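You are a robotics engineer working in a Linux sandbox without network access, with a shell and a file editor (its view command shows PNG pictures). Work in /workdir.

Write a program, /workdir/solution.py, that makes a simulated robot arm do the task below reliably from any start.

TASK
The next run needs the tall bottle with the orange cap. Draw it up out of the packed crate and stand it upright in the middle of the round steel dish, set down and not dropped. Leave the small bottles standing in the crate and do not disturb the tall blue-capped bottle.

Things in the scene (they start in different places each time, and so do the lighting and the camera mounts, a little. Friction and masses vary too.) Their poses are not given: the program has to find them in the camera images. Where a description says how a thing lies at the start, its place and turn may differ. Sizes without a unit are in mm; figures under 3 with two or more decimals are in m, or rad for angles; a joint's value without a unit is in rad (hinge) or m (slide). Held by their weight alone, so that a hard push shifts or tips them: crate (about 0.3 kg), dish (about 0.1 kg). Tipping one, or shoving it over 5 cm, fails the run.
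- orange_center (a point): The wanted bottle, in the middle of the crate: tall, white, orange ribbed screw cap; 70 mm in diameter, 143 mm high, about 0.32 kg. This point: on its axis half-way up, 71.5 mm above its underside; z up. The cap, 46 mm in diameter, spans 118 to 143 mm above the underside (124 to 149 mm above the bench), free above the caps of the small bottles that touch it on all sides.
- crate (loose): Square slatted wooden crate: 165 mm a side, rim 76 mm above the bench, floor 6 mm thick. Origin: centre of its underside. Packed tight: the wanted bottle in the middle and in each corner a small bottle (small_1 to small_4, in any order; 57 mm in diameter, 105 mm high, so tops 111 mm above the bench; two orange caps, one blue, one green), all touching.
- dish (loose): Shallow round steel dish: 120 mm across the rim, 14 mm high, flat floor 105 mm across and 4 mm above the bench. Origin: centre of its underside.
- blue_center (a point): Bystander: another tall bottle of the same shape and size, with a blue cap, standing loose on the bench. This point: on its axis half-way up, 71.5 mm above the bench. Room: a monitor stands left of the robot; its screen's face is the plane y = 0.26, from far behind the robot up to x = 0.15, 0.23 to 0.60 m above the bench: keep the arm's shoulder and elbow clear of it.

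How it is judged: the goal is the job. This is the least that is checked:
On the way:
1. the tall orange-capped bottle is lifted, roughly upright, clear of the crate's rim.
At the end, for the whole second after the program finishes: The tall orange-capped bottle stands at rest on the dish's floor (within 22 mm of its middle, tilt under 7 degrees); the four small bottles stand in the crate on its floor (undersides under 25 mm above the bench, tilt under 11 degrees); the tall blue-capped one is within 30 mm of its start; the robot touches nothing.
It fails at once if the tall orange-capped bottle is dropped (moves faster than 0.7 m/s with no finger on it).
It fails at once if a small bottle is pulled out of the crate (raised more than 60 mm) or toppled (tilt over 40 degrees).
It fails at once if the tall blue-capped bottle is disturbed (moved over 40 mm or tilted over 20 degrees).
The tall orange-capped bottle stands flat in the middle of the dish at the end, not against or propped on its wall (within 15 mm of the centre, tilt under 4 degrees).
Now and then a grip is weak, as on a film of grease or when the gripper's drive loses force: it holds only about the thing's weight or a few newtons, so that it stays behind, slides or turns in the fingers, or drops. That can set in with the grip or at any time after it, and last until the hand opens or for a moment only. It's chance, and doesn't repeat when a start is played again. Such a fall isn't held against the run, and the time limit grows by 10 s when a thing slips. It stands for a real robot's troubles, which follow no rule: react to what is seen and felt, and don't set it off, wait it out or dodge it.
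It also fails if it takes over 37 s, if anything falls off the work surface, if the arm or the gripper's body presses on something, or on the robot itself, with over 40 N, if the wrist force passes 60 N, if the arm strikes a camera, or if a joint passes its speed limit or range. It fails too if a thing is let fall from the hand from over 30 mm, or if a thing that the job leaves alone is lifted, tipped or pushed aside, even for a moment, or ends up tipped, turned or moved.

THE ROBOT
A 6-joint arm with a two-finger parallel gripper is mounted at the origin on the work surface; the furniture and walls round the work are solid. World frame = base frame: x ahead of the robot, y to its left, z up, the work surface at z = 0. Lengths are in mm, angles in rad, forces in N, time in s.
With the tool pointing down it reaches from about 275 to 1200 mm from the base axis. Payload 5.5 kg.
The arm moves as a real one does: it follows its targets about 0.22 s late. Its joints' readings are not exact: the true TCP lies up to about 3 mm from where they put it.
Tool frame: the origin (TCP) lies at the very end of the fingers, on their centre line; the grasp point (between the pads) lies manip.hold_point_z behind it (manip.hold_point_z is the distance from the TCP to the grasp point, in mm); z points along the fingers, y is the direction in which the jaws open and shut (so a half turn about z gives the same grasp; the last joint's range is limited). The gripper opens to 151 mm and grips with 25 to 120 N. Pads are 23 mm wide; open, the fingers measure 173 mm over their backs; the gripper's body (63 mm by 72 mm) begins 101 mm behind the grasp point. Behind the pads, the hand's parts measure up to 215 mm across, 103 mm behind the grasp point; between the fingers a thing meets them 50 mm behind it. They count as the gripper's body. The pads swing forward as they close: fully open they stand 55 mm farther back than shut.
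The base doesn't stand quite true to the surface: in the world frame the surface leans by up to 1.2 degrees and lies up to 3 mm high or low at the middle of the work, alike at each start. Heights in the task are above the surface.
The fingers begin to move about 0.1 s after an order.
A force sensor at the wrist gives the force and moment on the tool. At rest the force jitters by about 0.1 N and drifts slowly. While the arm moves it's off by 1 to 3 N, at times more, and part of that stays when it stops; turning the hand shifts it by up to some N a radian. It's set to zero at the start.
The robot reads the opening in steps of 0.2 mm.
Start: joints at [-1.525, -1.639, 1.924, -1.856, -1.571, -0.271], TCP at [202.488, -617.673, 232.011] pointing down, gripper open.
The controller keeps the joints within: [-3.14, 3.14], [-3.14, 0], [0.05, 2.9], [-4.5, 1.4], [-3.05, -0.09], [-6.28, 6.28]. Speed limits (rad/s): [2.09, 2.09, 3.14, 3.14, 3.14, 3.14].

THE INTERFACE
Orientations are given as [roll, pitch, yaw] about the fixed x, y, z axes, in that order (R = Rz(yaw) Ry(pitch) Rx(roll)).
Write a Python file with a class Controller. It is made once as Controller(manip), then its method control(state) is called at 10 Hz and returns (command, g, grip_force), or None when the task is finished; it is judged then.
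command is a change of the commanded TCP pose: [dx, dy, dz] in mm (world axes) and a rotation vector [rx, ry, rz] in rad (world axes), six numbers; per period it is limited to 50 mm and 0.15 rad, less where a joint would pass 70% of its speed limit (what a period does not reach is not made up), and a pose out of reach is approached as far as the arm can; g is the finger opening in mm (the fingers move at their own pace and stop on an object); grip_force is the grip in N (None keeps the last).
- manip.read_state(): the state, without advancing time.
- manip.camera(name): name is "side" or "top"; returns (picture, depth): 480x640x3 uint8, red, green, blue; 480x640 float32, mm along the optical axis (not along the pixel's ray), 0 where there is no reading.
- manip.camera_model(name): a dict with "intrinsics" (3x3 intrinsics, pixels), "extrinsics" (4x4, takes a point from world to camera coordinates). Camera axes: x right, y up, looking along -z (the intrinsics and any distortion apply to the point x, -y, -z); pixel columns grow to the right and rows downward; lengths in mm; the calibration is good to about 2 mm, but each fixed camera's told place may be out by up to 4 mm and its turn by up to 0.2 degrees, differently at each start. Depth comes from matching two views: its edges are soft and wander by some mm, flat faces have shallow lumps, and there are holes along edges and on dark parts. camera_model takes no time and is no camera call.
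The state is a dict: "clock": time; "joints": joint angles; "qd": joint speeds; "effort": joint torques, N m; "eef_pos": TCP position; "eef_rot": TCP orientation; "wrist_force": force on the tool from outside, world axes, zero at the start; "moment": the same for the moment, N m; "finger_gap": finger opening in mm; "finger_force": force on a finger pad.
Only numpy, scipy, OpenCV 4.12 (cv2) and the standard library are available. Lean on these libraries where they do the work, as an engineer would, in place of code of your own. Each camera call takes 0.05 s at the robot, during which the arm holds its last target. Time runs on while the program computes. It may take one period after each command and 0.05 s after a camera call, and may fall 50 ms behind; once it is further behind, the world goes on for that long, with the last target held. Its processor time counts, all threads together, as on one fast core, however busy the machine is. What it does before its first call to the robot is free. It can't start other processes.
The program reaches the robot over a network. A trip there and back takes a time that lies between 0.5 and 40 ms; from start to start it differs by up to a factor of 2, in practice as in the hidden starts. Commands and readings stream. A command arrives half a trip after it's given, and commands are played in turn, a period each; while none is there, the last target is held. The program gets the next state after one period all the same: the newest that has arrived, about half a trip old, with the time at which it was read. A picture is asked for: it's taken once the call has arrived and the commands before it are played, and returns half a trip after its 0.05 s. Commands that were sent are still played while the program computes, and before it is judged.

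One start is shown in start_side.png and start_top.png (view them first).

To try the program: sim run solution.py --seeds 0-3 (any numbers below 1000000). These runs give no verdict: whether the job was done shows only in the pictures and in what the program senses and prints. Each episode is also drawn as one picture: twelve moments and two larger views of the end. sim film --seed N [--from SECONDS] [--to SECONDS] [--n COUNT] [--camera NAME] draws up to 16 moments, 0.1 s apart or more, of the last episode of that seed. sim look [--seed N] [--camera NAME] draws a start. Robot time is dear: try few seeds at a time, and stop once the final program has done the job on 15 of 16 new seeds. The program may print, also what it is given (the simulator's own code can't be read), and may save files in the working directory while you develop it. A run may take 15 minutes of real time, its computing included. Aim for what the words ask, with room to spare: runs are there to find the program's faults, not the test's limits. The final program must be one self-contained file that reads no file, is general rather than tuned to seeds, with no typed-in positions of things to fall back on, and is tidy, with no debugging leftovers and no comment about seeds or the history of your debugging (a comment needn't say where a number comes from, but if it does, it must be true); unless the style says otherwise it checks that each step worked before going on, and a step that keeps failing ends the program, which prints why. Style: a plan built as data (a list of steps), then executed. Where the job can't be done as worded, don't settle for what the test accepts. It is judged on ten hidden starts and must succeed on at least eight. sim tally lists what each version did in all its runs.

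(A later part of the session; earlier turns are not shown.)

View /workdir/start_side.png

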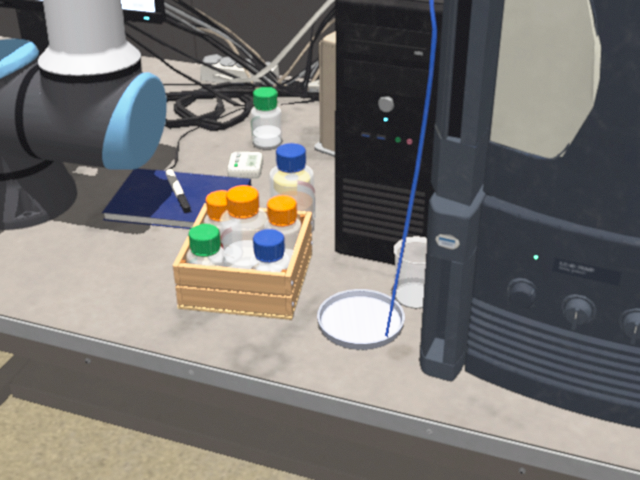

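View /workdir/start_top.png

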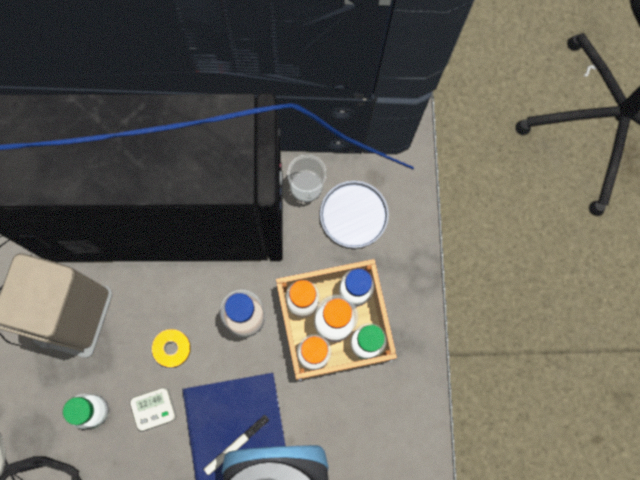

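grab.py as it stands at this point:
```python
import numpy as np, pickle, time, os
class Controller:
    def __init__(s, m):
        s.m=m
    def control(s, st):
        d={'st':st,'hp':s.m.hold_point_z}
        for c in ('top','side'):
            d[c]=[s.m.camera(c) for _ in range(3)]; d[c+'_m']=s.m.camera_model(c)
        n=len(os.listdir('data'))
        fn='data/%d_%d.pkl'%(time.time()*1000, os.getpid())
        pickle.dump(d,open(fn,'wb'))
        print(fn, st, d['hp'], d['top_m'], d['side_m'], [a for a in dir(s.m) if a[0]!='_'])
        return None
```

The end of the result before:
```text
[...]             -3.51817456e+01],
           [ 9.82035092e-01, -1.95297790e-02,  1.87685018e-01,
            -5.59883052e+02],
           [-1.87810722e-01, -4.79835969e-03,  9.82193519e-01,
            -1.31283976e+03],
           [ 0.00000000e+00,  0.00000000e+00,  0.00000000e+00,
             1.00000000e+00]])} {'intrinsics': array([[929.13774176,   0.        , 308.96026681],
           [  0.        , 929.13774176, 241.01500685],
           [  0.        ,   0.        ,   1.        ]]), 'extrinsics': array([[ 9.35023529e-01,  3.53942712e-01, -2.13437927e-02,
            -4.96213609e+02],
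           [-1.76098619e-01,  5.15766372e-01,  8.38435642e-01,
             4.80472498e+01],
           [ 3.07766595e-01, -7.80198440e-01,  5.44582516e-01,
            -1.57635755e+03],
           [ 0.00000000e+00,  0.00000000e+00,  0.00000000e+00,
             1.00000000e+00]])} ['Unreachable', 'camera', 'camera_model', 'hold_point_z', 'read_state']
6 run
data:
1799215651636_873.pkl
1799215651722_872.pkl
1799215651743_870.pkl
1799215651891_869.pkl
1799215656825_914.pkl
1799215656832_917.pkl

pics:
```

```bash
cd /workdir; i=0; for p in 869 870 872 873 914 917; do mv data/*_$p.pkl data/s$i.pkl; i=$((i+1)); done
sed -i 's/print(fn.*/print(fn)/' grab.py
sim run grab.py --seeds 6-15 | awk '/^seed/{s=$2; sub(":","",s)} /data\//{system("mv "$1" data/s"s".pkl")}'; ls data
cat > mos.py <<'E'
import pickle,numpy as np,cv2
D=[pickle.load(open(f'data/s{i}.pkl','rb')) for i in range(16)]
for c,sl in (('top',np.s_[90:480,100:500]),('side',np.s_[60:400,80:520])):
    im=[d[c][0][0][sl][...,::-1] for d in D]
    cv2.imwrite(f'm_{c}.png',np.vstack([np.hstack(im[i*4:i*4+4]) for i in range(4)]))
E
python3 mos.py
```

View /workdir/m_top.png

View /workdir/m_side.png

```text
s0.pkl
s1.pkl
s10.pkl
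s11.pkl
s12.pkl
s13.pkl
s14.pkl
s15.pkl
s2.pkl
s3.pkl
s4.pkl
s5.pkl
s6.pkl
s7.pkl
s8.pkl
s9.pkl
```

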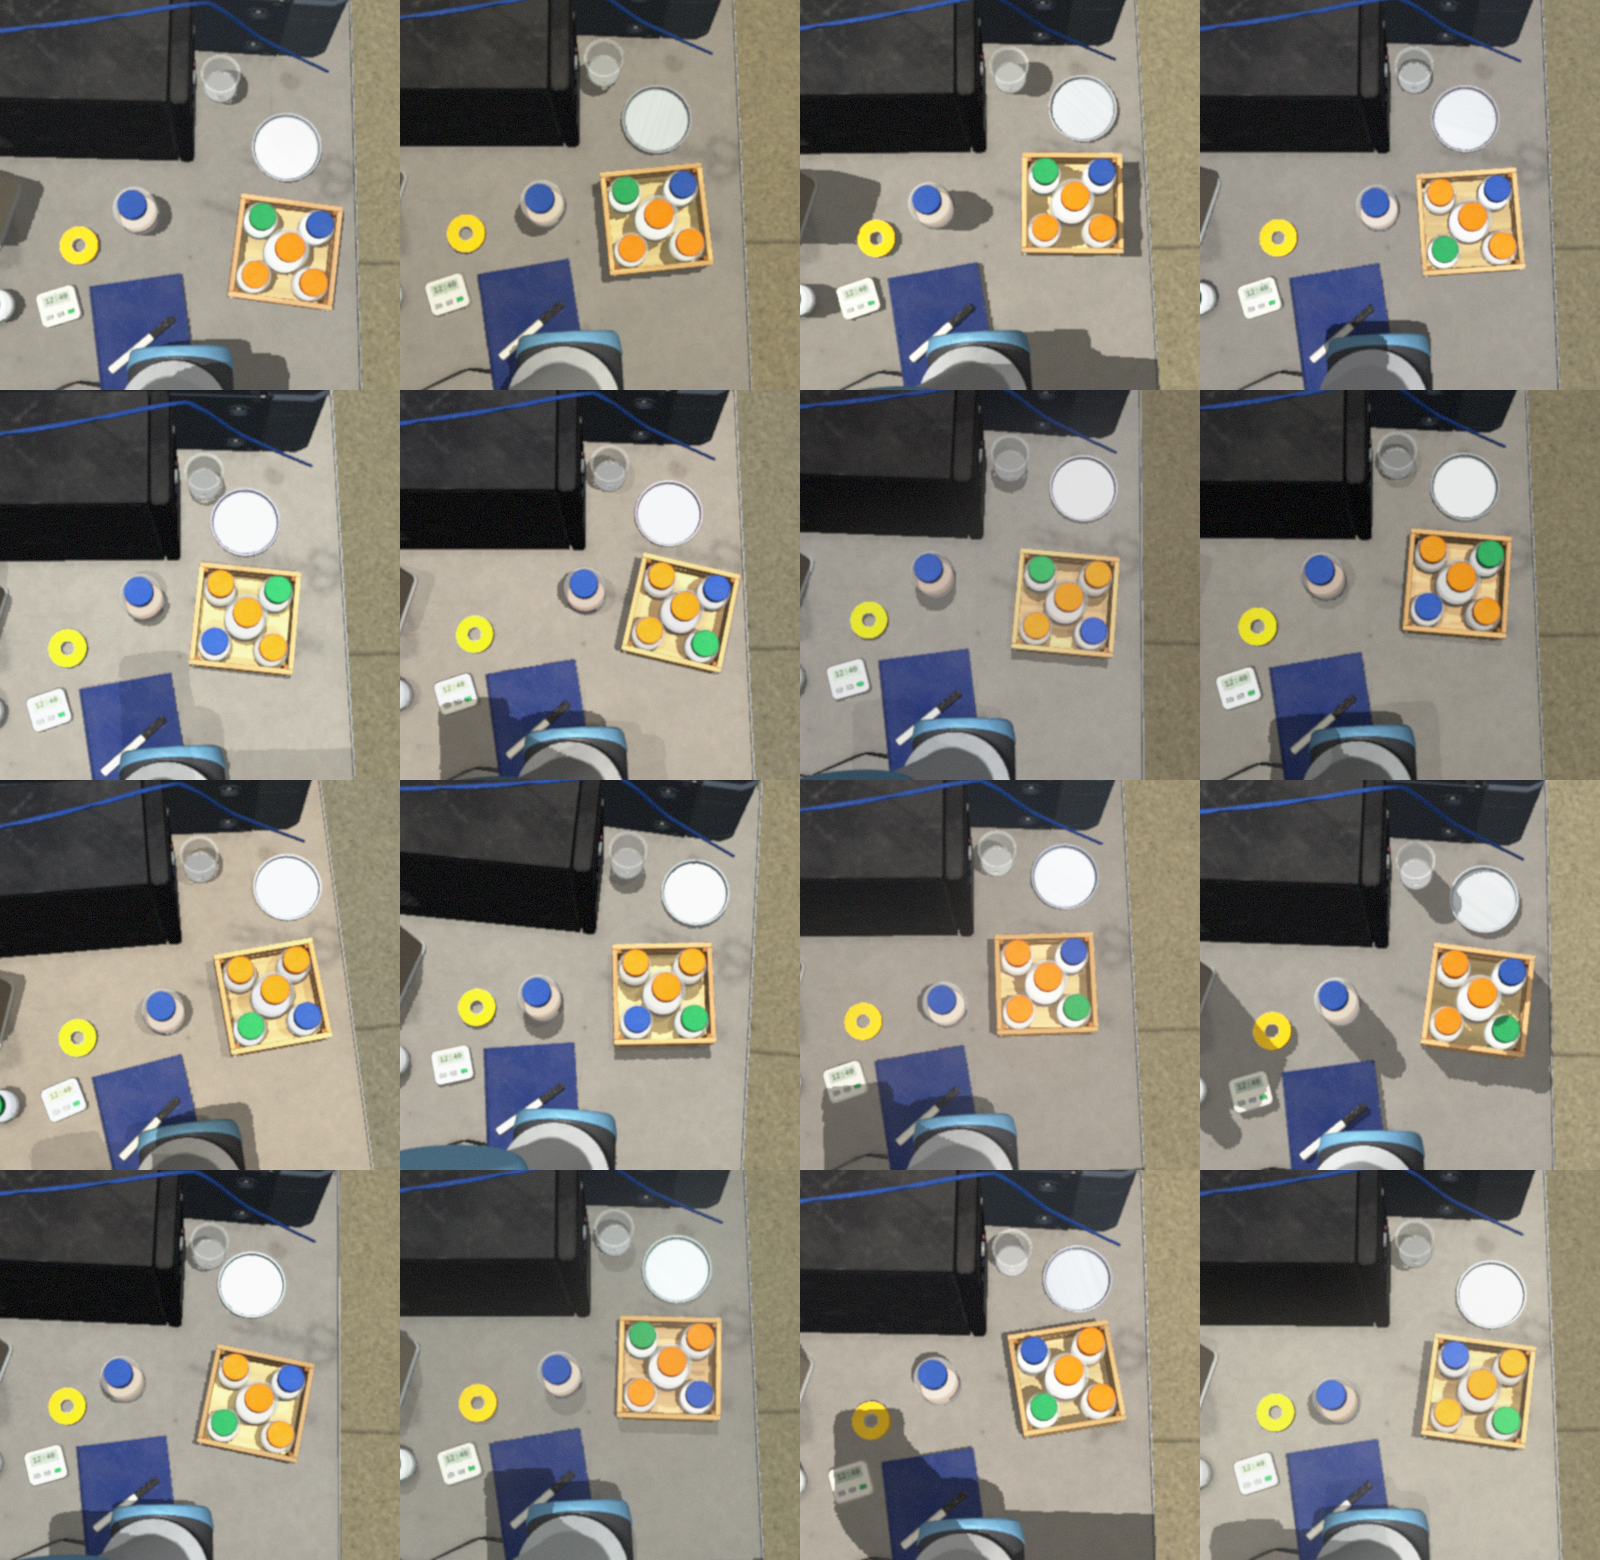

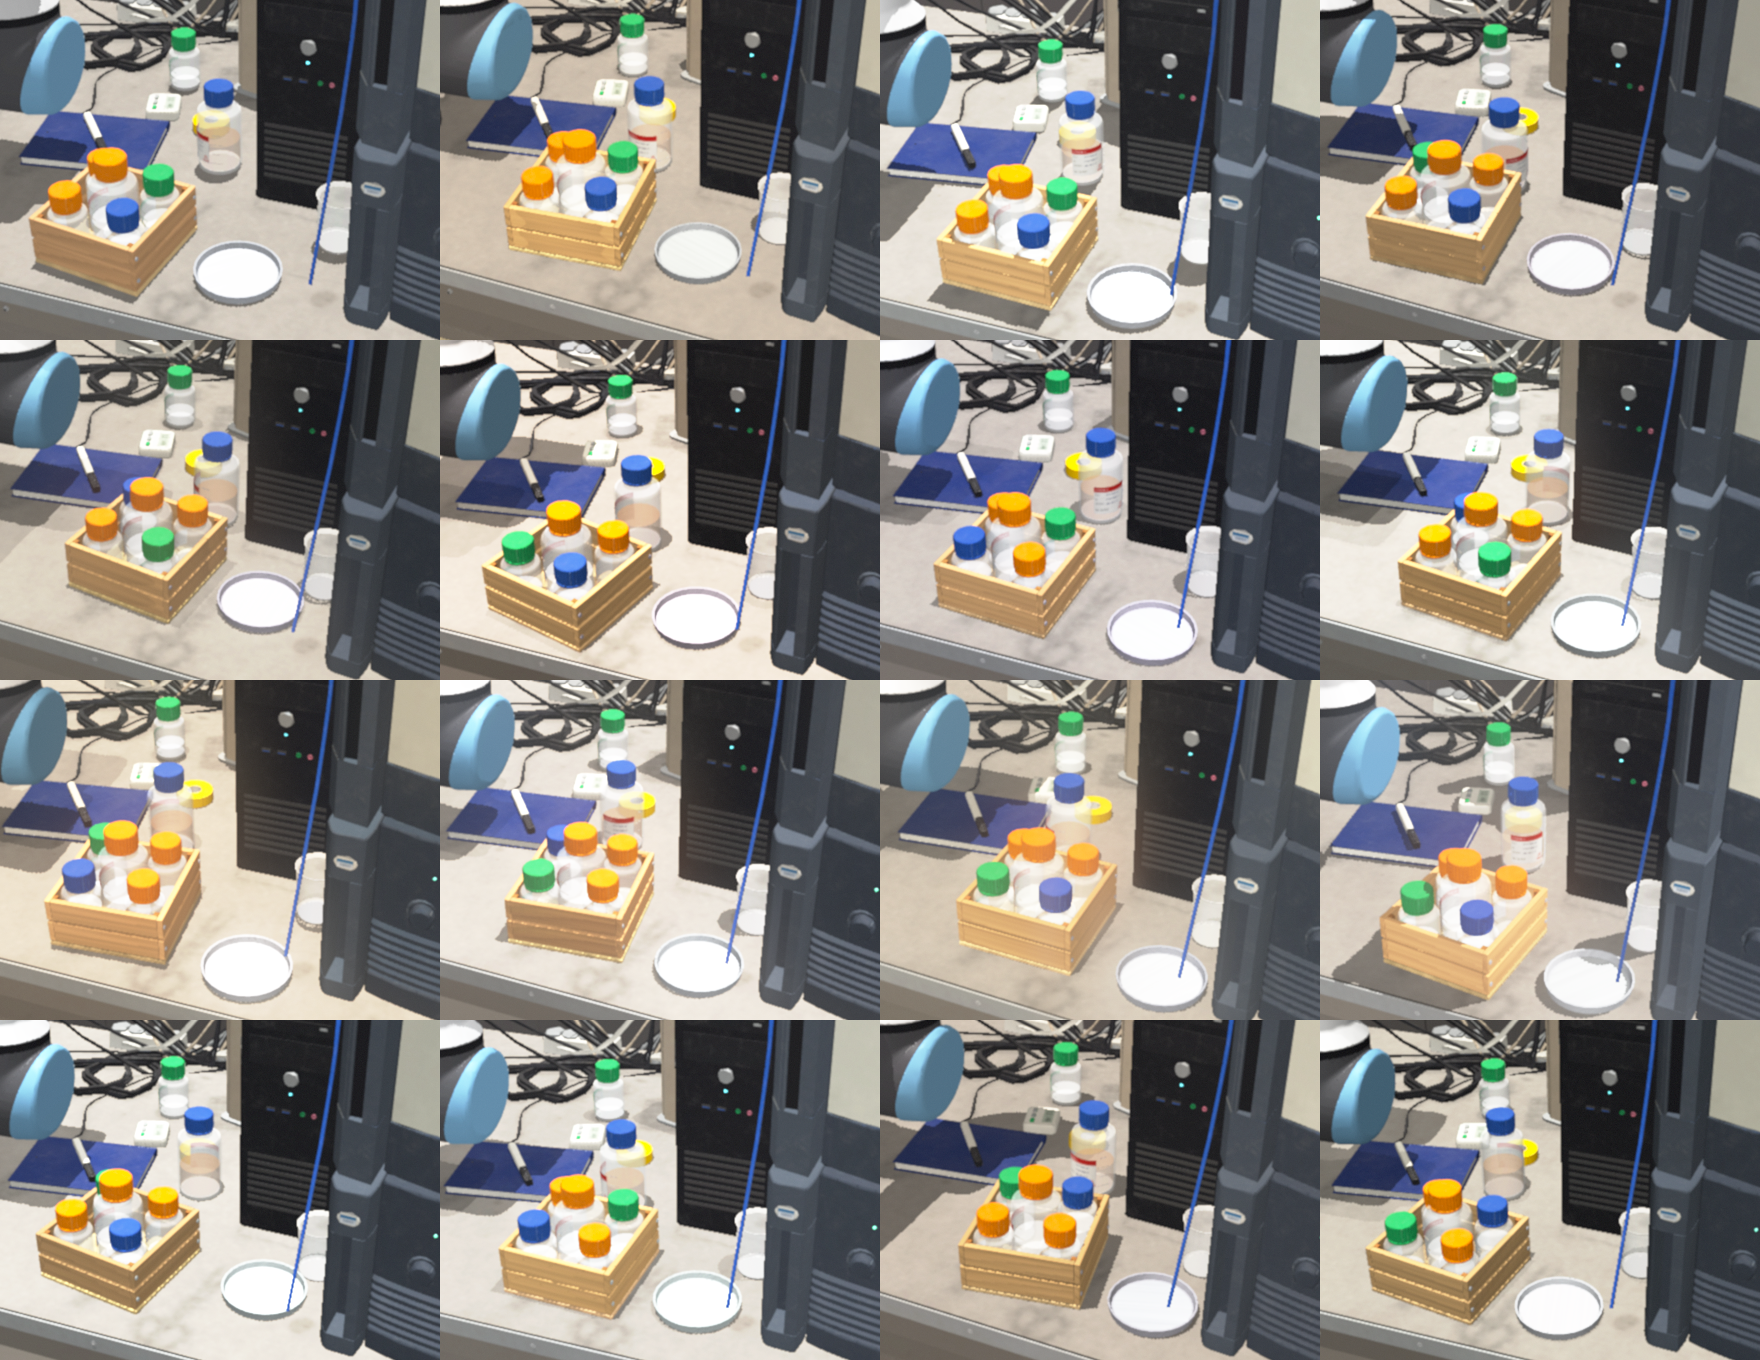

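```bash
cd /workdir; cat > hm.py <<'E'
import pickle,numpy as np,cv2
D=[pickle.load(open(f'data/s{i}.pkl','rb')) for i in range(16)]
def cloud(d,m):
    K=m['intrinsics'];T=np.linalg.inv(m['extrinsics'])
    v,u=np.mgrid[:480,:640]
    p=np.stack([(u-K[0,2])/K[0,0]*d,-(v-K[1,2])/K[1,1]*d,-d],-1)
    return p@T[:3,:3].T+T[:3,3]
if __name__=='__main__':
    print(D[0]['top_m'].keys())
    for c in('top','side'): print(np.linalg.inv(D[0][c+'_m']['extrinsics'])[:3,3])
    P=np.vstack([cloud(d[c][0][1],d[c+'_m'])[d[c][0][1]>0] for d in D[7:8] for c in('top','side')])
    C=np.vstack([d[c][0][0][d[c][0][1]>0] for d in D[7:8] for c in('top','side')])
    try:
        import matplotlib; print('mpl')
    except Exception as e: print(e)
    def view(a,b,ra,rb,col,order):
        im=np.full((rb[1]-rb[0],ra[1]-ra[0],3),255,np.uint8)
        for g in range(-1000,1500,100):
            cv2.line(im,(g-ra[0],0),(g-ra[0],2000),(200,200,200));cv2.line(im,(0,rb[1]-g),(2000,rb[1]-g),(200,200,200))
        Q=P[order];cc=col[order]
        x=(Q[:,a]-ra[0]).astype(int);y=(rb[1]-Q[:,b]).astype(int)
        k=(x>=0)&(x<im.shape[1]-1)&(y>=0)&(y<im.shape[0]-1)
        for i in(0,1):
            for j in (0,1): im[y[k]+i,x[k]+j]=cc[k]
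        for g in range(-1000,1500,100):
            cv2.putText(im,str(g),(g-ra[0],12),0,.4,(0,0,0));cv2.putText(im,str(g),(0,rb[1]-g),0,.4,(0,0,0))
        return im
    col=cv2.applyColorMap(np.clip(P[:,2]/700*255,0,255).astype(np.uint8)[:,None],cv2.COLORMAP_TURBO)[:,0]
    o=np.argsort(P[:,2]);o=o[P[o,2]>8]
    a=view(0,1,(0,1000),(-450,450),col,o)
    o=np.argsort(-P[:,1]);o=o[(P[o,1]<20)&(P[o,2]>-30)]
    b=view(0,2,(200,1000),(-50,850),C[:,::-1],o)
    cv2.imwrite('hm.png',np.hstack([a,b]))
    ims=[]
    for c in('top','side'):
        d=D[7][c][0][1];z=cloud(d,D[7][c+'_m'])[...,2]
        r=[]
        for lo,hi in((-15,20),(0,170)):
            im=cv2.applyColorMap(np.clip((z-lo)/(hi-lo)*255,0,255).astype(np.uint8),cv2.COLORMAP_TURBO);im[d==0]=255;r.append(im)
        ims.append(np.hstack(r+[D[7][c][0][0][...,::-1]]))
    cv2.imwrite('z.png',np.vstack(ims))
E
python3 hm.py; sim look --seed 7; sim look --seed 7 --camera foo
```

View /workdir/hm.png

View /workdir/z.png

```text
dict_keys(['intrinsics', 'extrinsics'])
[ 324.58519688  -39.7906648  1370.17206545]
[  927.93359007 -1074.15502038   800.15136982]
No module named 'matplotlib'
picture: /workdir/pics/look_1.png
refused: cameras: side, top
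```

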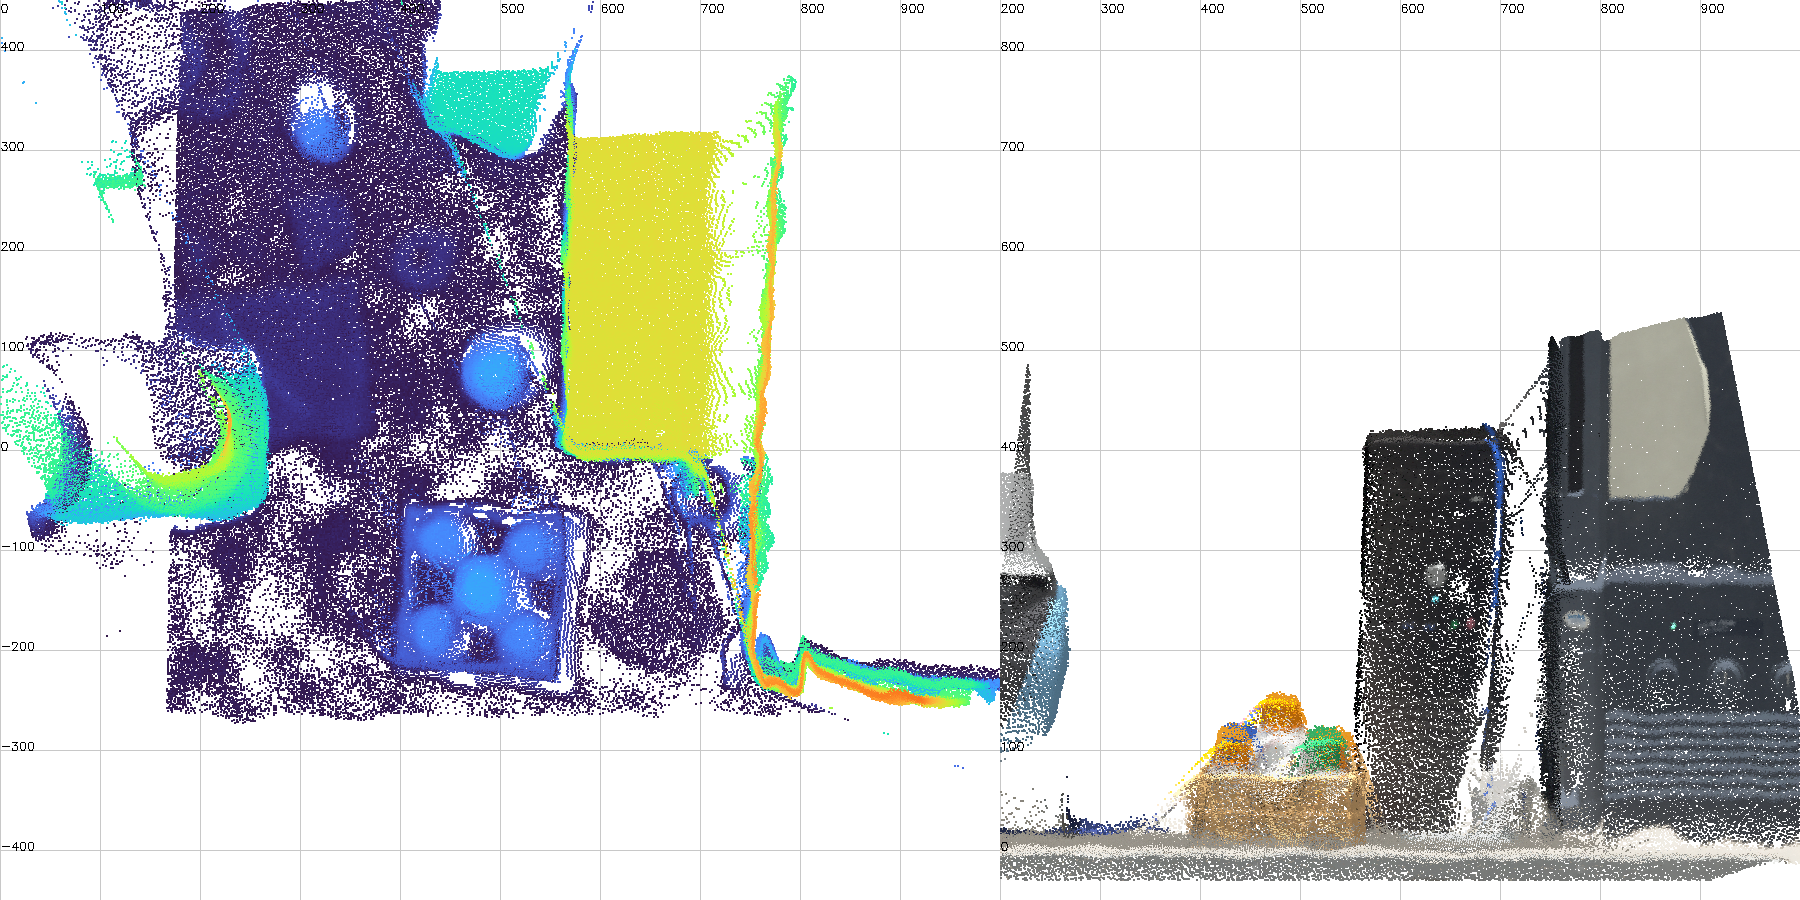

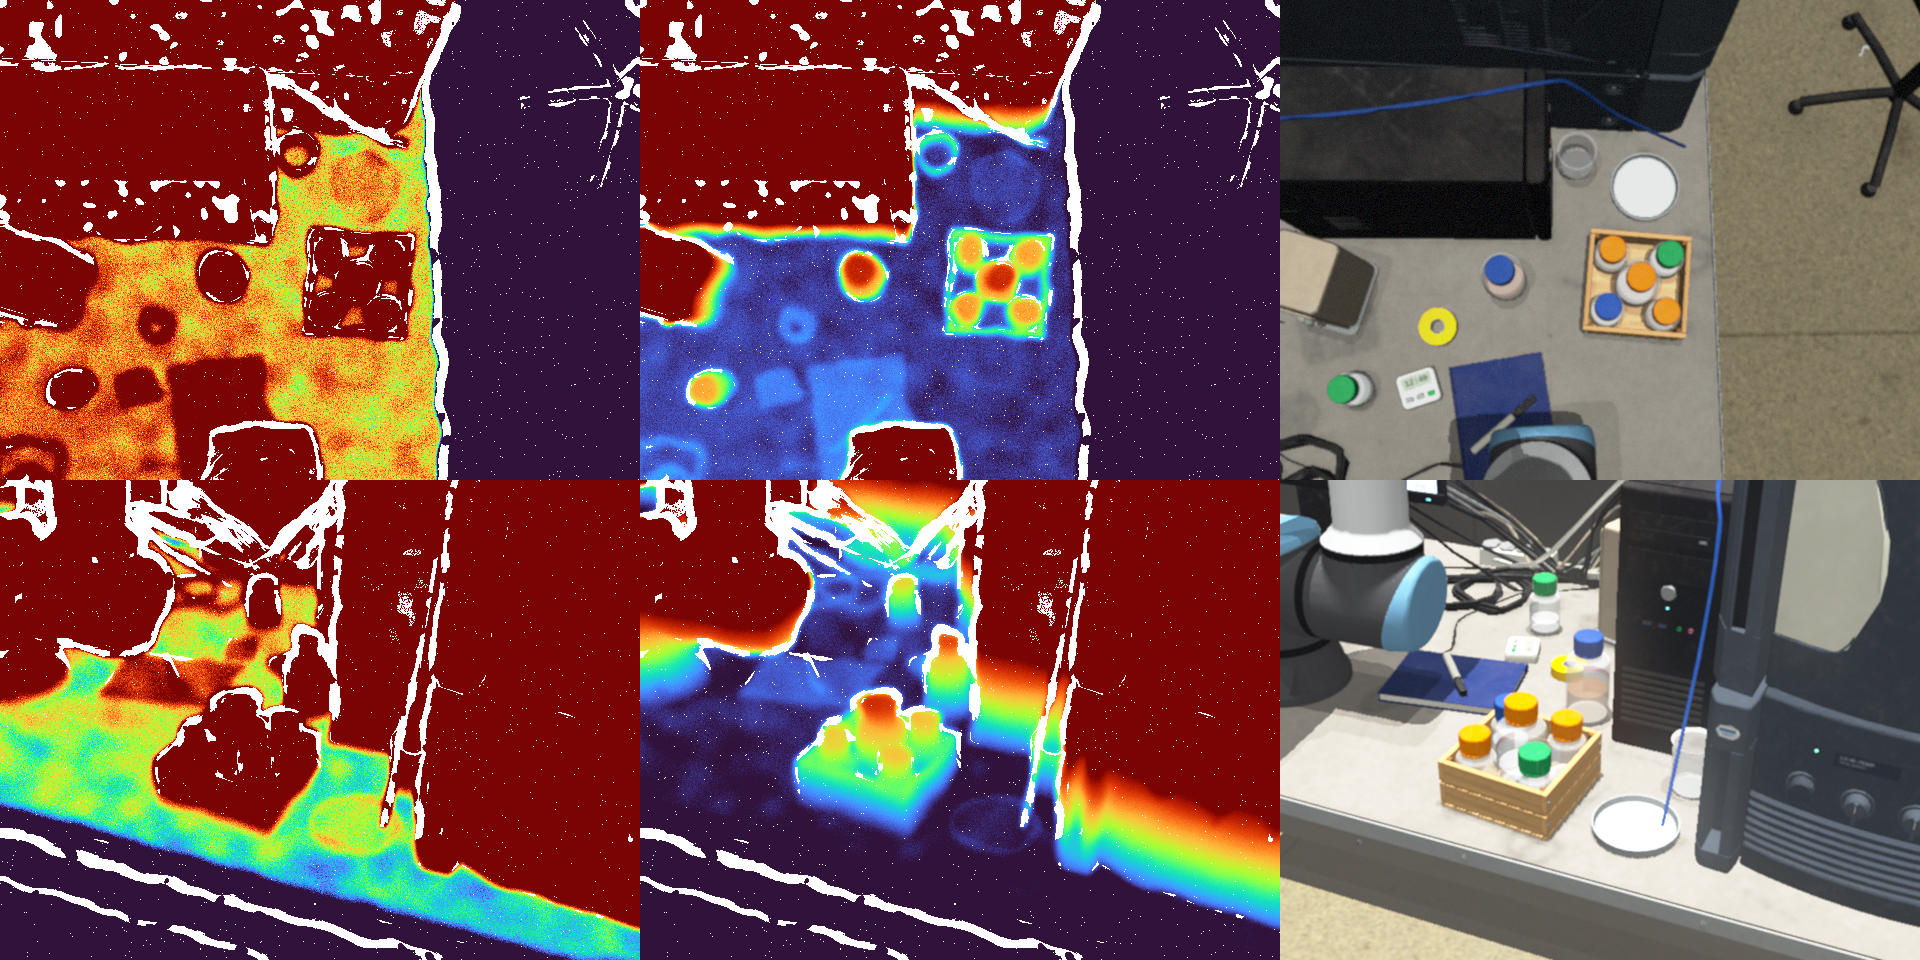

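```bash
cd /workdir; cat > an.py <<'E'
from hm import *
np.set_printoptions(precision=2,suppress=True,linewidth=150)
def fk(q,d=(180.7,0,0,174.15,119.85,116.55),a=(0,-612.7,-571.55,0,0,0)):
    T=np.diag([-1.,-1,1,1]);al=[np.pi/2,0,0,np.pi/2,-np.pi/2,0]
    for i in range(6):
        c,s,ca,sa=np.cos(q[i]),np.sin(q[i]),np.cos(al[i]),np.sin(al[i])
        T=T@np.array([[c,-s*ca,s*sa,a[i]*c],[s,c*ca,-c*sa,a[i]*s],[0,sa,ca,d[i]],[0,0,0,1]]);print(T[:3,3])
fk(D[0]['st']['joints'])
for i,d in enumerate(D):
    out=[]
    for c in('top','side'):
        dd=d[c][0][1];P=cloud(dd,d[c+'_m'])[dd>0]
        P=P[(abs(P[:,2])<25)&(P[:,0]>250)&(P[:,0]<740)&(P[:,1]>-250)&(P[:,1]<250)]
        A=np.c_[(P[:,:2]-[500,-130])/1000,np.ones(len(P))];k=abs(P[:,2]-np.median(P[:,2]))<6
        for _ in range(6):
            w=np.linalg.lstsq(A[k],P[k,2],rcond=None)[0];k=abs(A@w-P[:,2])<4
        out+=list(w)
    print(i,np.array(out))
# cable
def ray(m,u,v):
    K=m['intrinsics'];T=np.linalg.inv(m['extrinsics'])
    r=np.stack([(u-K[0,2])/K[0,0],-(v-K[1,2])/K[1,1],-np.ones_like(u)],-1)@T[:3,:3].T
    return T[:3,3],r/np.linalg.norm(r,axis=-1,keepdims=True)
for d in (D[7],D[0]):
  R=[]
  for c in('top','side'):
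    h=cv2.cvtColor(d[c][0][0],cv2.COLOR_RGB2HSV);m=(h[...,0]>100)&(h[...,0]<125)&(h[...,1]>130)&(h[...,2]>70)
    if c=='top': m[190:]=0;m[:,:250]=0
    else: m[:,:370]=0
    v,u=np.nonzero(m);R.append(ray(d[c+'_m'],u*1.,v*1.))
  (o1,r1),(o2,r2)=R
  for r in r2[::len(r2)//12]:
    n=np.cross(r1,r);e=abs(n@(o2-o1))/np.linalg.norm(n,axis=1);j=e.argmin()
    t=np.linalg.lstsq(np.c_[r1[j],-r],o2-o1,rcond=None)[0];print(o1+t[0]*r1[j],round(e[j],1))
a=[cv2.resize(D[i]['side'][0][0][120:400,110:430,::-1],None,fx=3,fy=3,interpolation=cv2.INTER_CUBIC) for i in(0,11)]
b=[cv2.resize(D[i]['top'][0][0][150:400,180:500,::-1],None,fx=3,fy=3,interpolation=cv2.INTER_CUBIC) for i in(1,11)]
cv2.imwrite('zoom.png',np.vstack([np.hstack(a),np.hstack(b)]))
E
python3 an.py
```

View /workdir/zoom.png

```text
[  0.    0.  180.7]
[ -1.9   41.53 791.99]
[  23.2  -506.31  631.01]
[ 197.17 -498.34  631.01]
[ 202.65 -618.06  631.01]
[ 202.65 -618.06  514.46]
0 [-3.64  8.43  3.88 -5.91 11.29  3.88]
1 [-5.86 10.08  0.93 -6.8  13.03  2.34]
2 [-3.26 11.28  4.48 -0.92 11.51  3.53]
3 [-6.31  2.6   3.7  -6.98  8.42 -0.51]
4 [-3.86  6.77 -4.72 -8.72 17.99  2.16]
5 [-3.2  10.35 -2.72  1.17 13.35  6.29]
6 [-1.33  7.88  8.19  3.97  3.84  0.36]
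7 [-2.04  6.69  8.5  -4.8  11.56  1.61]
8 [-7.63  5.05  0.67 -1.7   2.4   1.31]
9 [-1.49  5.45  2.76 -4.14 -4.89  4.59]
10 [-2.6   7.19 -0.88 -1.78 10.45  6.07]
11 [-6.09  5.4  -1.57 -7.85  4.86  9.46]
12 [-2.93  9.83  3.11 -8.23  7.24  2.85]
13 [-3.76  4.97 -1.84 -9.66 10.52  7.19]
14 [-0.58  7.34 -0.79 -5.99  5.26  2.44]
15 [-5.41 10.14  9.23 -4.84 16.95 -0.05]
[688.19  -5.36 434.34] 0.0
[696.43 -24.26 409.15] 0.0
[702.67 -36.58 389.18] 0.1
[702.68 -44.15 367.71] 0.0
[703.45 -59.99 346.77] 0.1
[704.64 -71.1  324.07] 0.0
[704.85 -78.57 299.35] 0.1
[705.7  -89.13 275.84] 0.2
[709.25 -98.73 252.31] 0.2
[ 707.61 -115.85  229.8 ] 0.2
[ 706.45 -135.29  204.68] 0.2
[ 705.92 -158.85  176.23] 0.1
[ 712.37 -220.03   72.61] 7.1
[693.8  -19.13 429.66] 0.1
[703.68 -24.9  404.53] 0.0
[705.26 -37.52 383.2 ] 0.2
[707.25 -45.41 360.04] 0.1
[706.96 -64.39 338.45] 0.0
[707.9  -73.27 312.51] 0.1
[709.25 -83.86 288.45] 0.0
[706.46 -97.81 262.43] 0.1
[ 705.88 -110.81  237.44] 0.1
[ 707.87 -124.28  212.97] 0.1
[ 710.58 -140.01  185.55] 0.1
[ 709.78 -178.9   137.26] 0.8
[ 710.94 -220.16   78.39] 3.8
```

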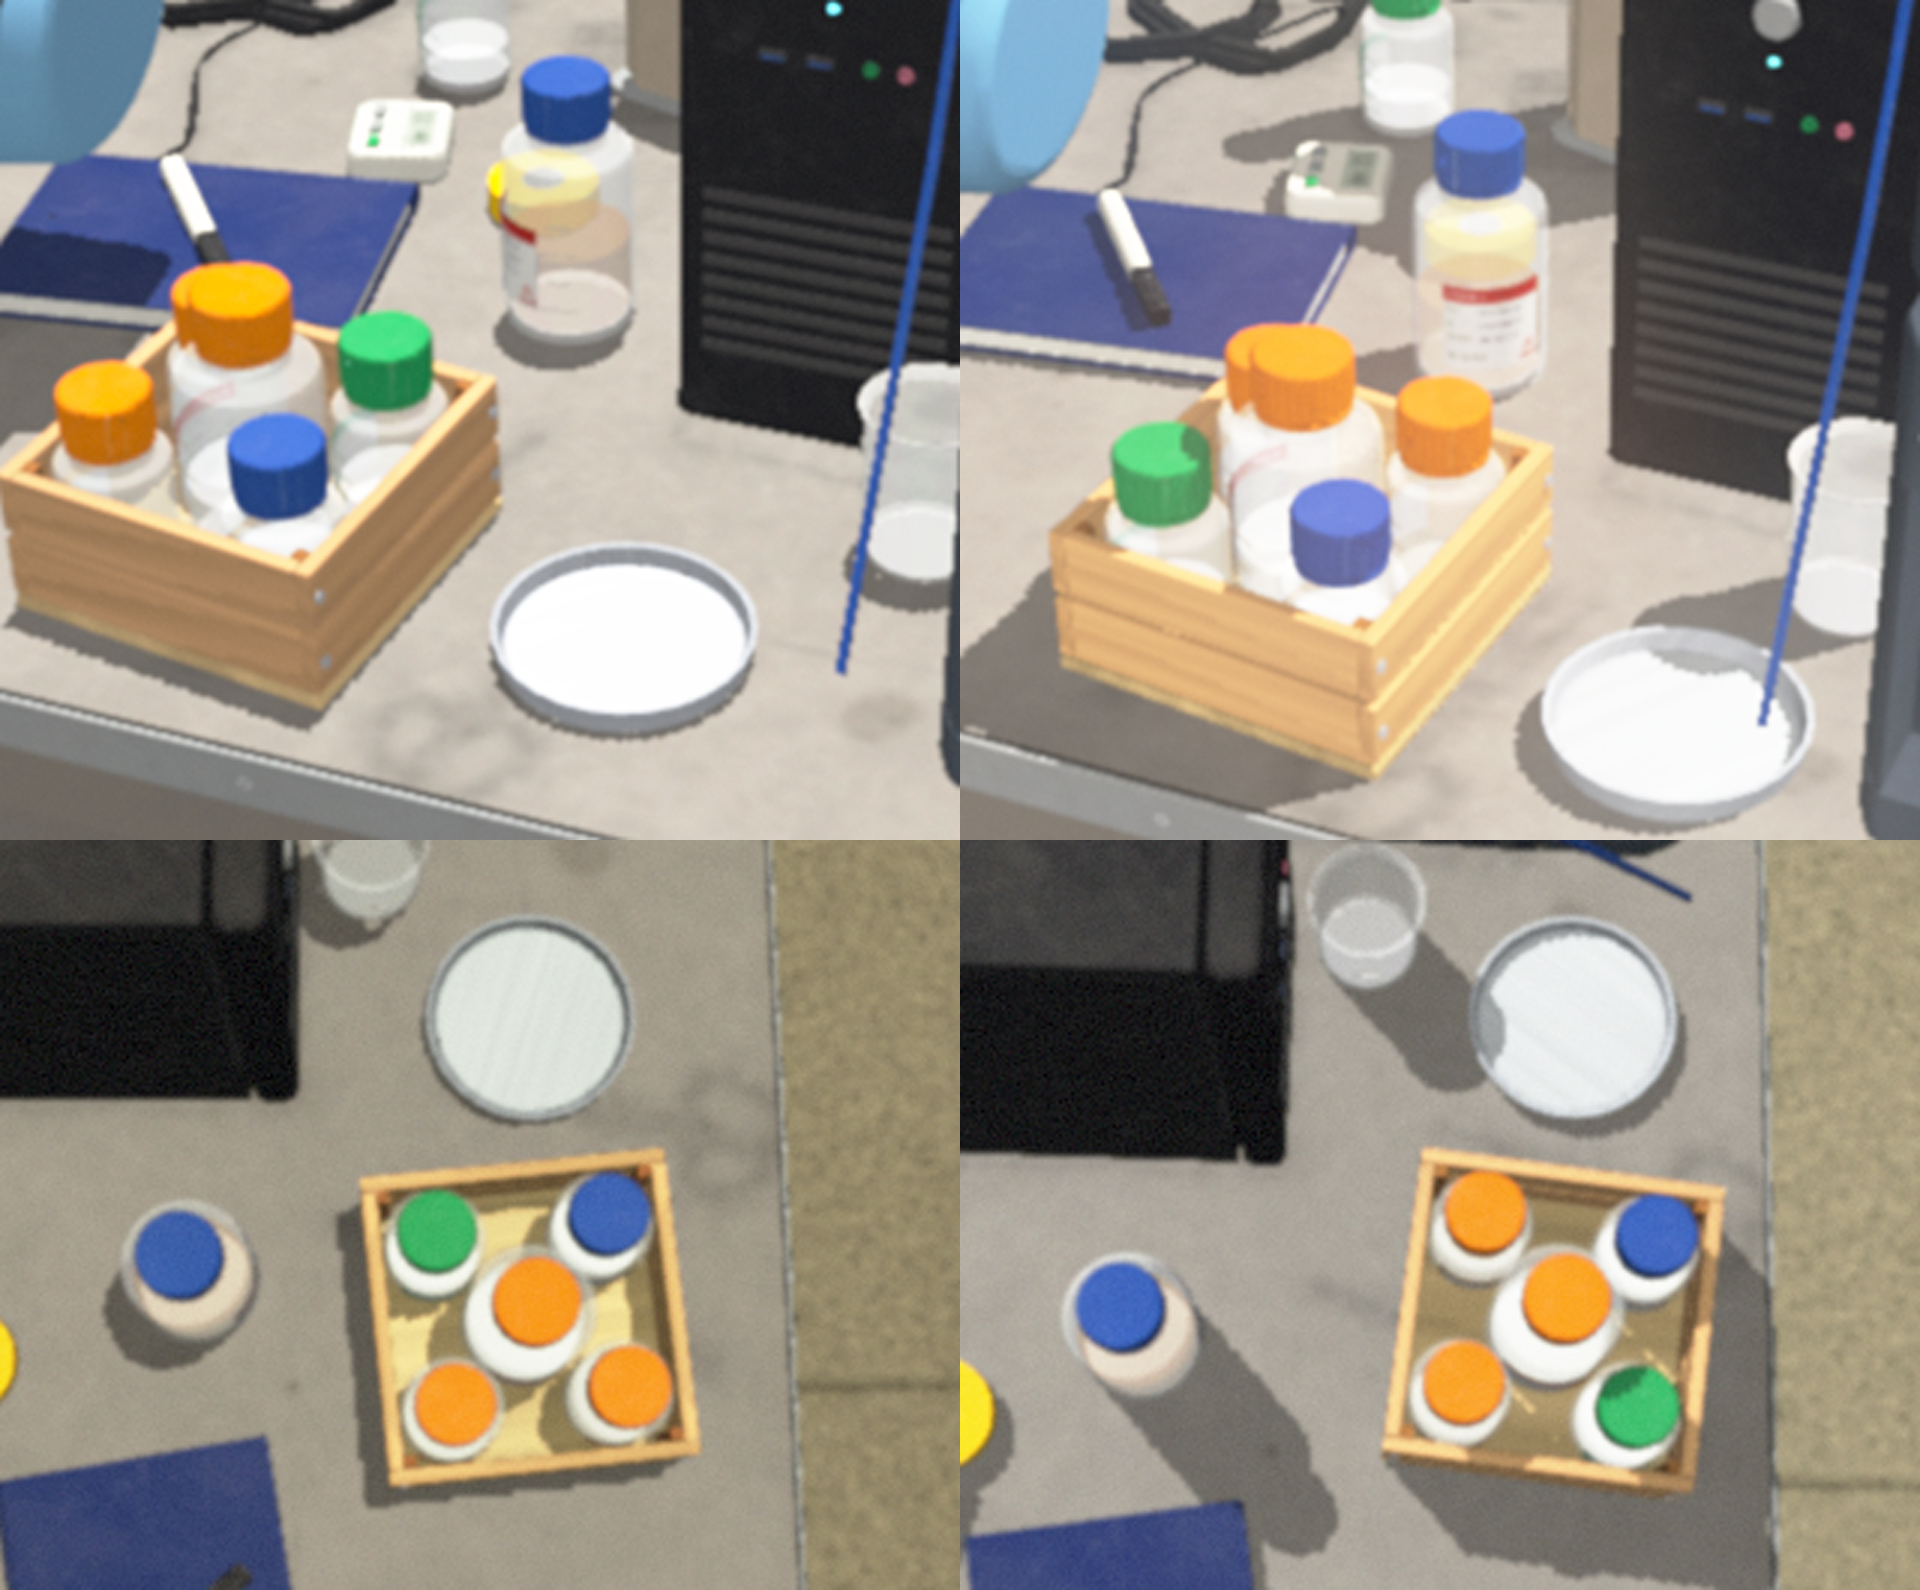

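```bash
cd /workdir; cat > vis.py <<'E'
import cv2
import numpy as np
from scipy import ndimage

CAP_RADIUS, CAP_HEIGHT = 23.0, 25.0
BOTTLE_RADIUS, BOTTLE_HEIGHT = 35.0, 143.0
CAP_MIDDLE = BOTTLE_HEIGHT - CAP_HEIGHT / 2
CRATE_FLOOR, SMALL_TOP = 6.0, 111.0
DISH_FLOOR, DISH_FLOOR_RADIUS = 4.0, 52.5
UP = np.array([0.0, 0.0, 1.0])

def ring(centre, radius, count=72):
    angle = np.linspace(0, 2 * np.pi, count, endpoint=False)
    return centre + radius * np.c_[np.cos(angle), np.sin(angle), np.zeros(count)]

class View:
    def __init__(self, manip, name):
        self.rgb, self.depth = manip.camera(name)
        model = manip.camera_model(name)
        self.to_camera = np.diag([1.0, -1.0, -1.0]) @ np.asarray(model["extrinsics"])[:3]
        self.matrix = np.asarray(model["intrinsics"]) @ self.to_camera
        self.unproject = np.linalg.inv(self.matrix[:, :3])
        self.origin = -self.unproject @ self.matrix[:, 3]
    def pixel(self, points):
        p = points @ self.matrix[:, :3].T + self.matrix[:, 3]
        return p[..., :2] / p[..., 2:]
    def ray(self, pixels):
        return pixels @ self.unproject[:, :2].T + self.unproject[:, 2]
    def at_height(self, pixel, z):
        ray = self.ray(pixel)
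        return self.origin + ray * (z - self.origin[2]) / ray[2]
    def points(self, mask):
        rows, cols = np.nonzero(mask & (self.depth > 0))
        return self.origin + self.ray(np.c_[cols, rows]) * self.depth[rows, cols, None]
    def orange(self):
        hsv = cv2.cvtColor(cv2.blur(self.rgb, (3, 3)), cv2.COLOR_RGB2HSV)
        return cv2.inRange(hsv, (5, 140, 110), (24, 255, 255))
    def warmth(self):
        return np.maximum(self.rgb[..., 0].astype(np.float32) - self.rgb[..., 2], 0)

def fit_outline(image, outline, reach):
    tangent = np.roll(outline, -1, 0) - np.roll(outline, 1, 0)
    normal = np.c_[tangent[:, 1], -tangent[:, 0]]
    normal *= 1.5*np.sign(np.sum(normal * (outline - outline.mean(0)))) / np.linalg.norm(normal, axis=1, keepdims=True)
    best = np.zeros(2)
    for span, step in ((reach, 1.0), (1.0, 0.2)):
        axis = np.arange(-span, span + step / 2, step)
        shifts = best + np.stack(np.meshgrid(axis, axis), -1).reshape(-1, 1, 2)
        inner, outer = (cv2.remap(image, (outline + shifts + side * normal).astype(np.float32), None, cv2.INTER_LINEAR) for side in (-1, 1))
        contrast = inner - outer
        k = np.argmax((np.sign(contrast) * np.sqrt(np.abs(contrast))).sum(1))
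        best = shifts[k, 0]
    return best, np.mean(contrast[k] > 12)

def cap_outline(view, centre):
    rims = np.vstack([ring(centre + side * UP * CAP_HEIGHT / 2, CAP_RADIUS) for side in (-1, 1)])
    hull = cv2.convexHull(view.pixel(rims).astype(np.float32))[:, 0]
    hull = np.vstack([hull, hull[:1]])
    along = np.r_[0, np.cumsum(np.linalg.norm(np.diff(hull, axis=0), axis=1))]
    even = np.linspace(0, along[-1], 72, endpoint=False)
    return np.c_[np.interp(even, along, hull[:, 0]), np.interp(even, along, hull[:, 1])]

def cap_pixel(view, guess, reach):
    shift, support = fit_outline(view.warmth(), cap_outline(view, guess), reach)
    return view.pixel(guess) + shift, support

def orange_caps(top):
    mask = cv2.morphologyEx(top.orange(), cv2.MORPH_OPEN, cv2.getStructuringElement(cv2.MORPH_ELLIPSE, (15, 15)))
    count, labels, stats, centres = cv2.connectedComponentsWithStats(mask)
    caps = []
    for k in range(1, count):
        points = top.points(labels == k)
        if len(points) > 100:
            caps.append((top.at_height(centres[k], np.percentile(points[:, 2], 70)), stats[k,4]))
    return caps

def find_dish(top):
    grey = cv2.cvtColor(top.rgb, cv2.COLOR_RGB2GRAY)
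    scale = np.linalg.norm(np.diff(top.pixel(top.at_height(np.array([320., 240.]), 0) + np.array([[0,0,0],[0,1,0]])), axis=0))
    radius = DISH_FLOOR_RADIUS * scale
    circles = cv2.HoughCircles(cv2.GaussianBlur(grey, (3, 3), 0), cv2.HOUGH_GRADIENT, 1, radius/2, param1=60, param2=14, minRadius=int(0.9 * radius), maxRadius=int(1.25 * radius))
    out=[]
    for c in circles[0][:10]:
        guess = top.at_height(c[:2].astype(float), DISH_FLOOR)
        shift, support = fit_outline(grey.astype(np.float32), top.pixel(ring(guess, DISH_FLOOR_RADIUS+1)), 5)
        out.append((support, top.at_height(c[:2]+shift, DISH_FLOOR)))
    return sorted(out,key=lambda o:-o[0])
E
cat > tv.py <<'E'
from hm import D
from vis import *
import time
np.set_printoptions(precision=1,suppress=True,linewidth=170)
class M:
    def __init__(s,d):s.d=d
    def camera(s,n):return s.d[n][0]
    def camera_model(s,n):return s.d[n+'_m']
ims=[]
for i,d in enumerate(D):
    t0=time.process_time()
    t,s=View(M(d),'top'),View(M(d),'side')
    caps=orange_caps(t);c=max(caps,key=lambda c:c[0][2])[0]
    z=CRATE_FLOOR+CAP_MIDDLE+2
    p,su=cap_pixel(t,t.at_height(t.pixel(c),z),5);a=t.at_height(p,z)
    q,su2=cap_pixel(s,a,10);b=s.at_height(q,z)
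    r1,r2=t.ray(p),s.ray(q);w=np.linalg.lstsq(np.c_[r1,-r2],s.origin-t.origin,rcond=None)[0]
    dish=find_dish(t)
    print(i,[(int(c[0][2]),int(c[1])) for c in caps],a,b-a,'%.2f %.2f'%(su,su2),'z %.1f'%(t.origin+w[0]*r1)[2],t.origin+w[0]*r1-s.origin-w[1]*r2,dish[0][1],'%.2f %.2f'%(dish[0][0],dish[1][0]),'%.3f'%(time.process_time()-t0))
    im=cv2.resize(s.rgb[...,::-1],None,fx=4,fy=4,interpolation=cv2.INTER_CUBIC)
    cv2.polylines(im,[(cap_outline(s,b)*4+2).astype(np.int32)],True,(0,0,0));u,v=(q*4).astype(int);ims.append(im[v-120:v+120,u-120:u+120])
cv2.imwrite('o.png',np.vstack([np.hstack(ims[:8]),np.hstack(ims[8:])]))
E
python3 tv.py
```

View /workdir/o.png

```text
0 [(150, 648), (116, 542), (115, 602)] [ 413.  -151.6  138.5] [-7.8  2.7  0. ] 1.00 1.00 z 142.2 [4.7 2.7 0.1] [ 594.4 -160.     4. ] 1.00 0.60 0.045
1 [(149, 640), (110, 593), (111, 545)] [ 433.9 -121.6  138.5] [ 3.8 -6.1  0. ] 1.00 0.83 z 134.1 [-0.2 -0.1 -0. ] [ 608.  -129.4    4. ] 1.00 0.56 0.035
2 [(151, 614), (112, 524), (115, 580)] [ 470.9 -142.2  138.5] [-3.  -0.5  0. ] 1.00 0.88 z 139.4 [2.4 1.4 0.2] [ 643.2 -171.7    4. ] 1.00 0.51 0.031
3 [(112, 546), (149, 614), (114, 557)] [ 441.  -137.   138.5] [ 4.1 -1.1  0. ] 1.00 1.00 z 136.6 [-2.6 -1.5 -0.1] [ 624.6 -136.2    4. ] 1.00 0.53 0.030
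4 [(104, 581), (143, 642), (105, 564)] [ 454.4 -105.5  138.5] [ 2.4 -3.9  0. ] 1.00 1.00 z 135.7 [-0.2 -0.1 -0. ] [ 624.5 -113.5    4. ] 1.00 0.50 0.029
5 [(109, 557), (146, 624), (105, 532)] [ 447.3 -160.6  138.5] [-3.6  1.4  0. ] 1.00 1.00 z 140.4 [2.  1.2 0.1] [ 627.1 -148.2    4. ] 1.00 0.49 0.030
6 [(120, 560), (155, 613), (116, 498)] [ 453.7 -144.6  138.5] [2.3 3.4 0. ] 1.00 0.89 z 139.4 [-3.2 -1.8 -0.3] [ 662.4 -176.3    4. ] 1.00 0.47 0.030
7 [(116, 601), (150, 659), (118, 598)] [ 484.3 -140.4  138.5] [-3.2 -1.3  0. ] 1.00 1.00 z 138.9 [3.  1.6 0.3] [ 658.3 -161.     4. ] 1.00 0.51 0.031
8 [(106, 613), (110, 573), (147, 629)] [ 452.3 -142.7  138.5] [ 1.9 -3.5  0. ] 1.00 1.00 z 136.1 [0.1 0.1 0. ] [ 645.7 -195.     4. ] 1.00 0.53 0.029
9 [(111, 602), (111, 568), (152, 611)] [ 471.  -122.2  138.5] [-9.4 -0.4  0. ] 1.00 1.00 z 141.7 [7.2 4.1 0.8] [ 660.7 -168.1    4. ] 1.00 0.54 0.029
10 [(108, 541), (147, 591), (108, 503)] [ 473.1 -119.8  138.5] [-3.8  6.   0. ] 1.00 0.81 z 142.7 [0.3 0.2 0. ] [ 668.  -162.8    4. ] 1.00 0.53 0.031
11 [(108, 591), (147, 644), (110, 550)] [ 467.9 -151.3  138.5] [4.2 2.2 0. ] 1.00 0.79 z 138.1 [-4.1 -2.3 -0.4] [ 644.8 -168.8    4. ] 0.96 0.49 0.031
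12 [(111, 551), (149, 614), (113, 545)] [ 431.7 -128.7  138.5] [-4.  -3.1  0. ] 1.00 1.00 z 138.4 [4.3 2.5 0.3] [ 644.7 -119.9    4. ] 1.00 0.50 0.029
13 [(108, 577), (147, 626), (107, 524)] [ 471.2 -131.4  138.5] [-6.2  4.   0. ] 1.00 0.90 z 142.5 [3.  1.7 0.3] [ 647.7 -151.8    4. ] 1.00 0.61 0.030
14 [(104, 609), (149, 650), (112, 600)] [ 485.7 -129.   138.5] [  0.7 -11.    0. ] 1.00 1.00 z 133.1 [4.3 2.6 0.5] [ 665.9 -153.2    4. ] 1.00 0.60 0.033
15 [(117, 582), (155, 641), (119, 544)] [ 449.2 -145.5  138.5] [-3.2 -2.1  0. ] 1.00 1.00 z 138.7 [3.3 2.  0.3] [ 620.3 -173.3    4. ] 1.00 0.58 0.032
```

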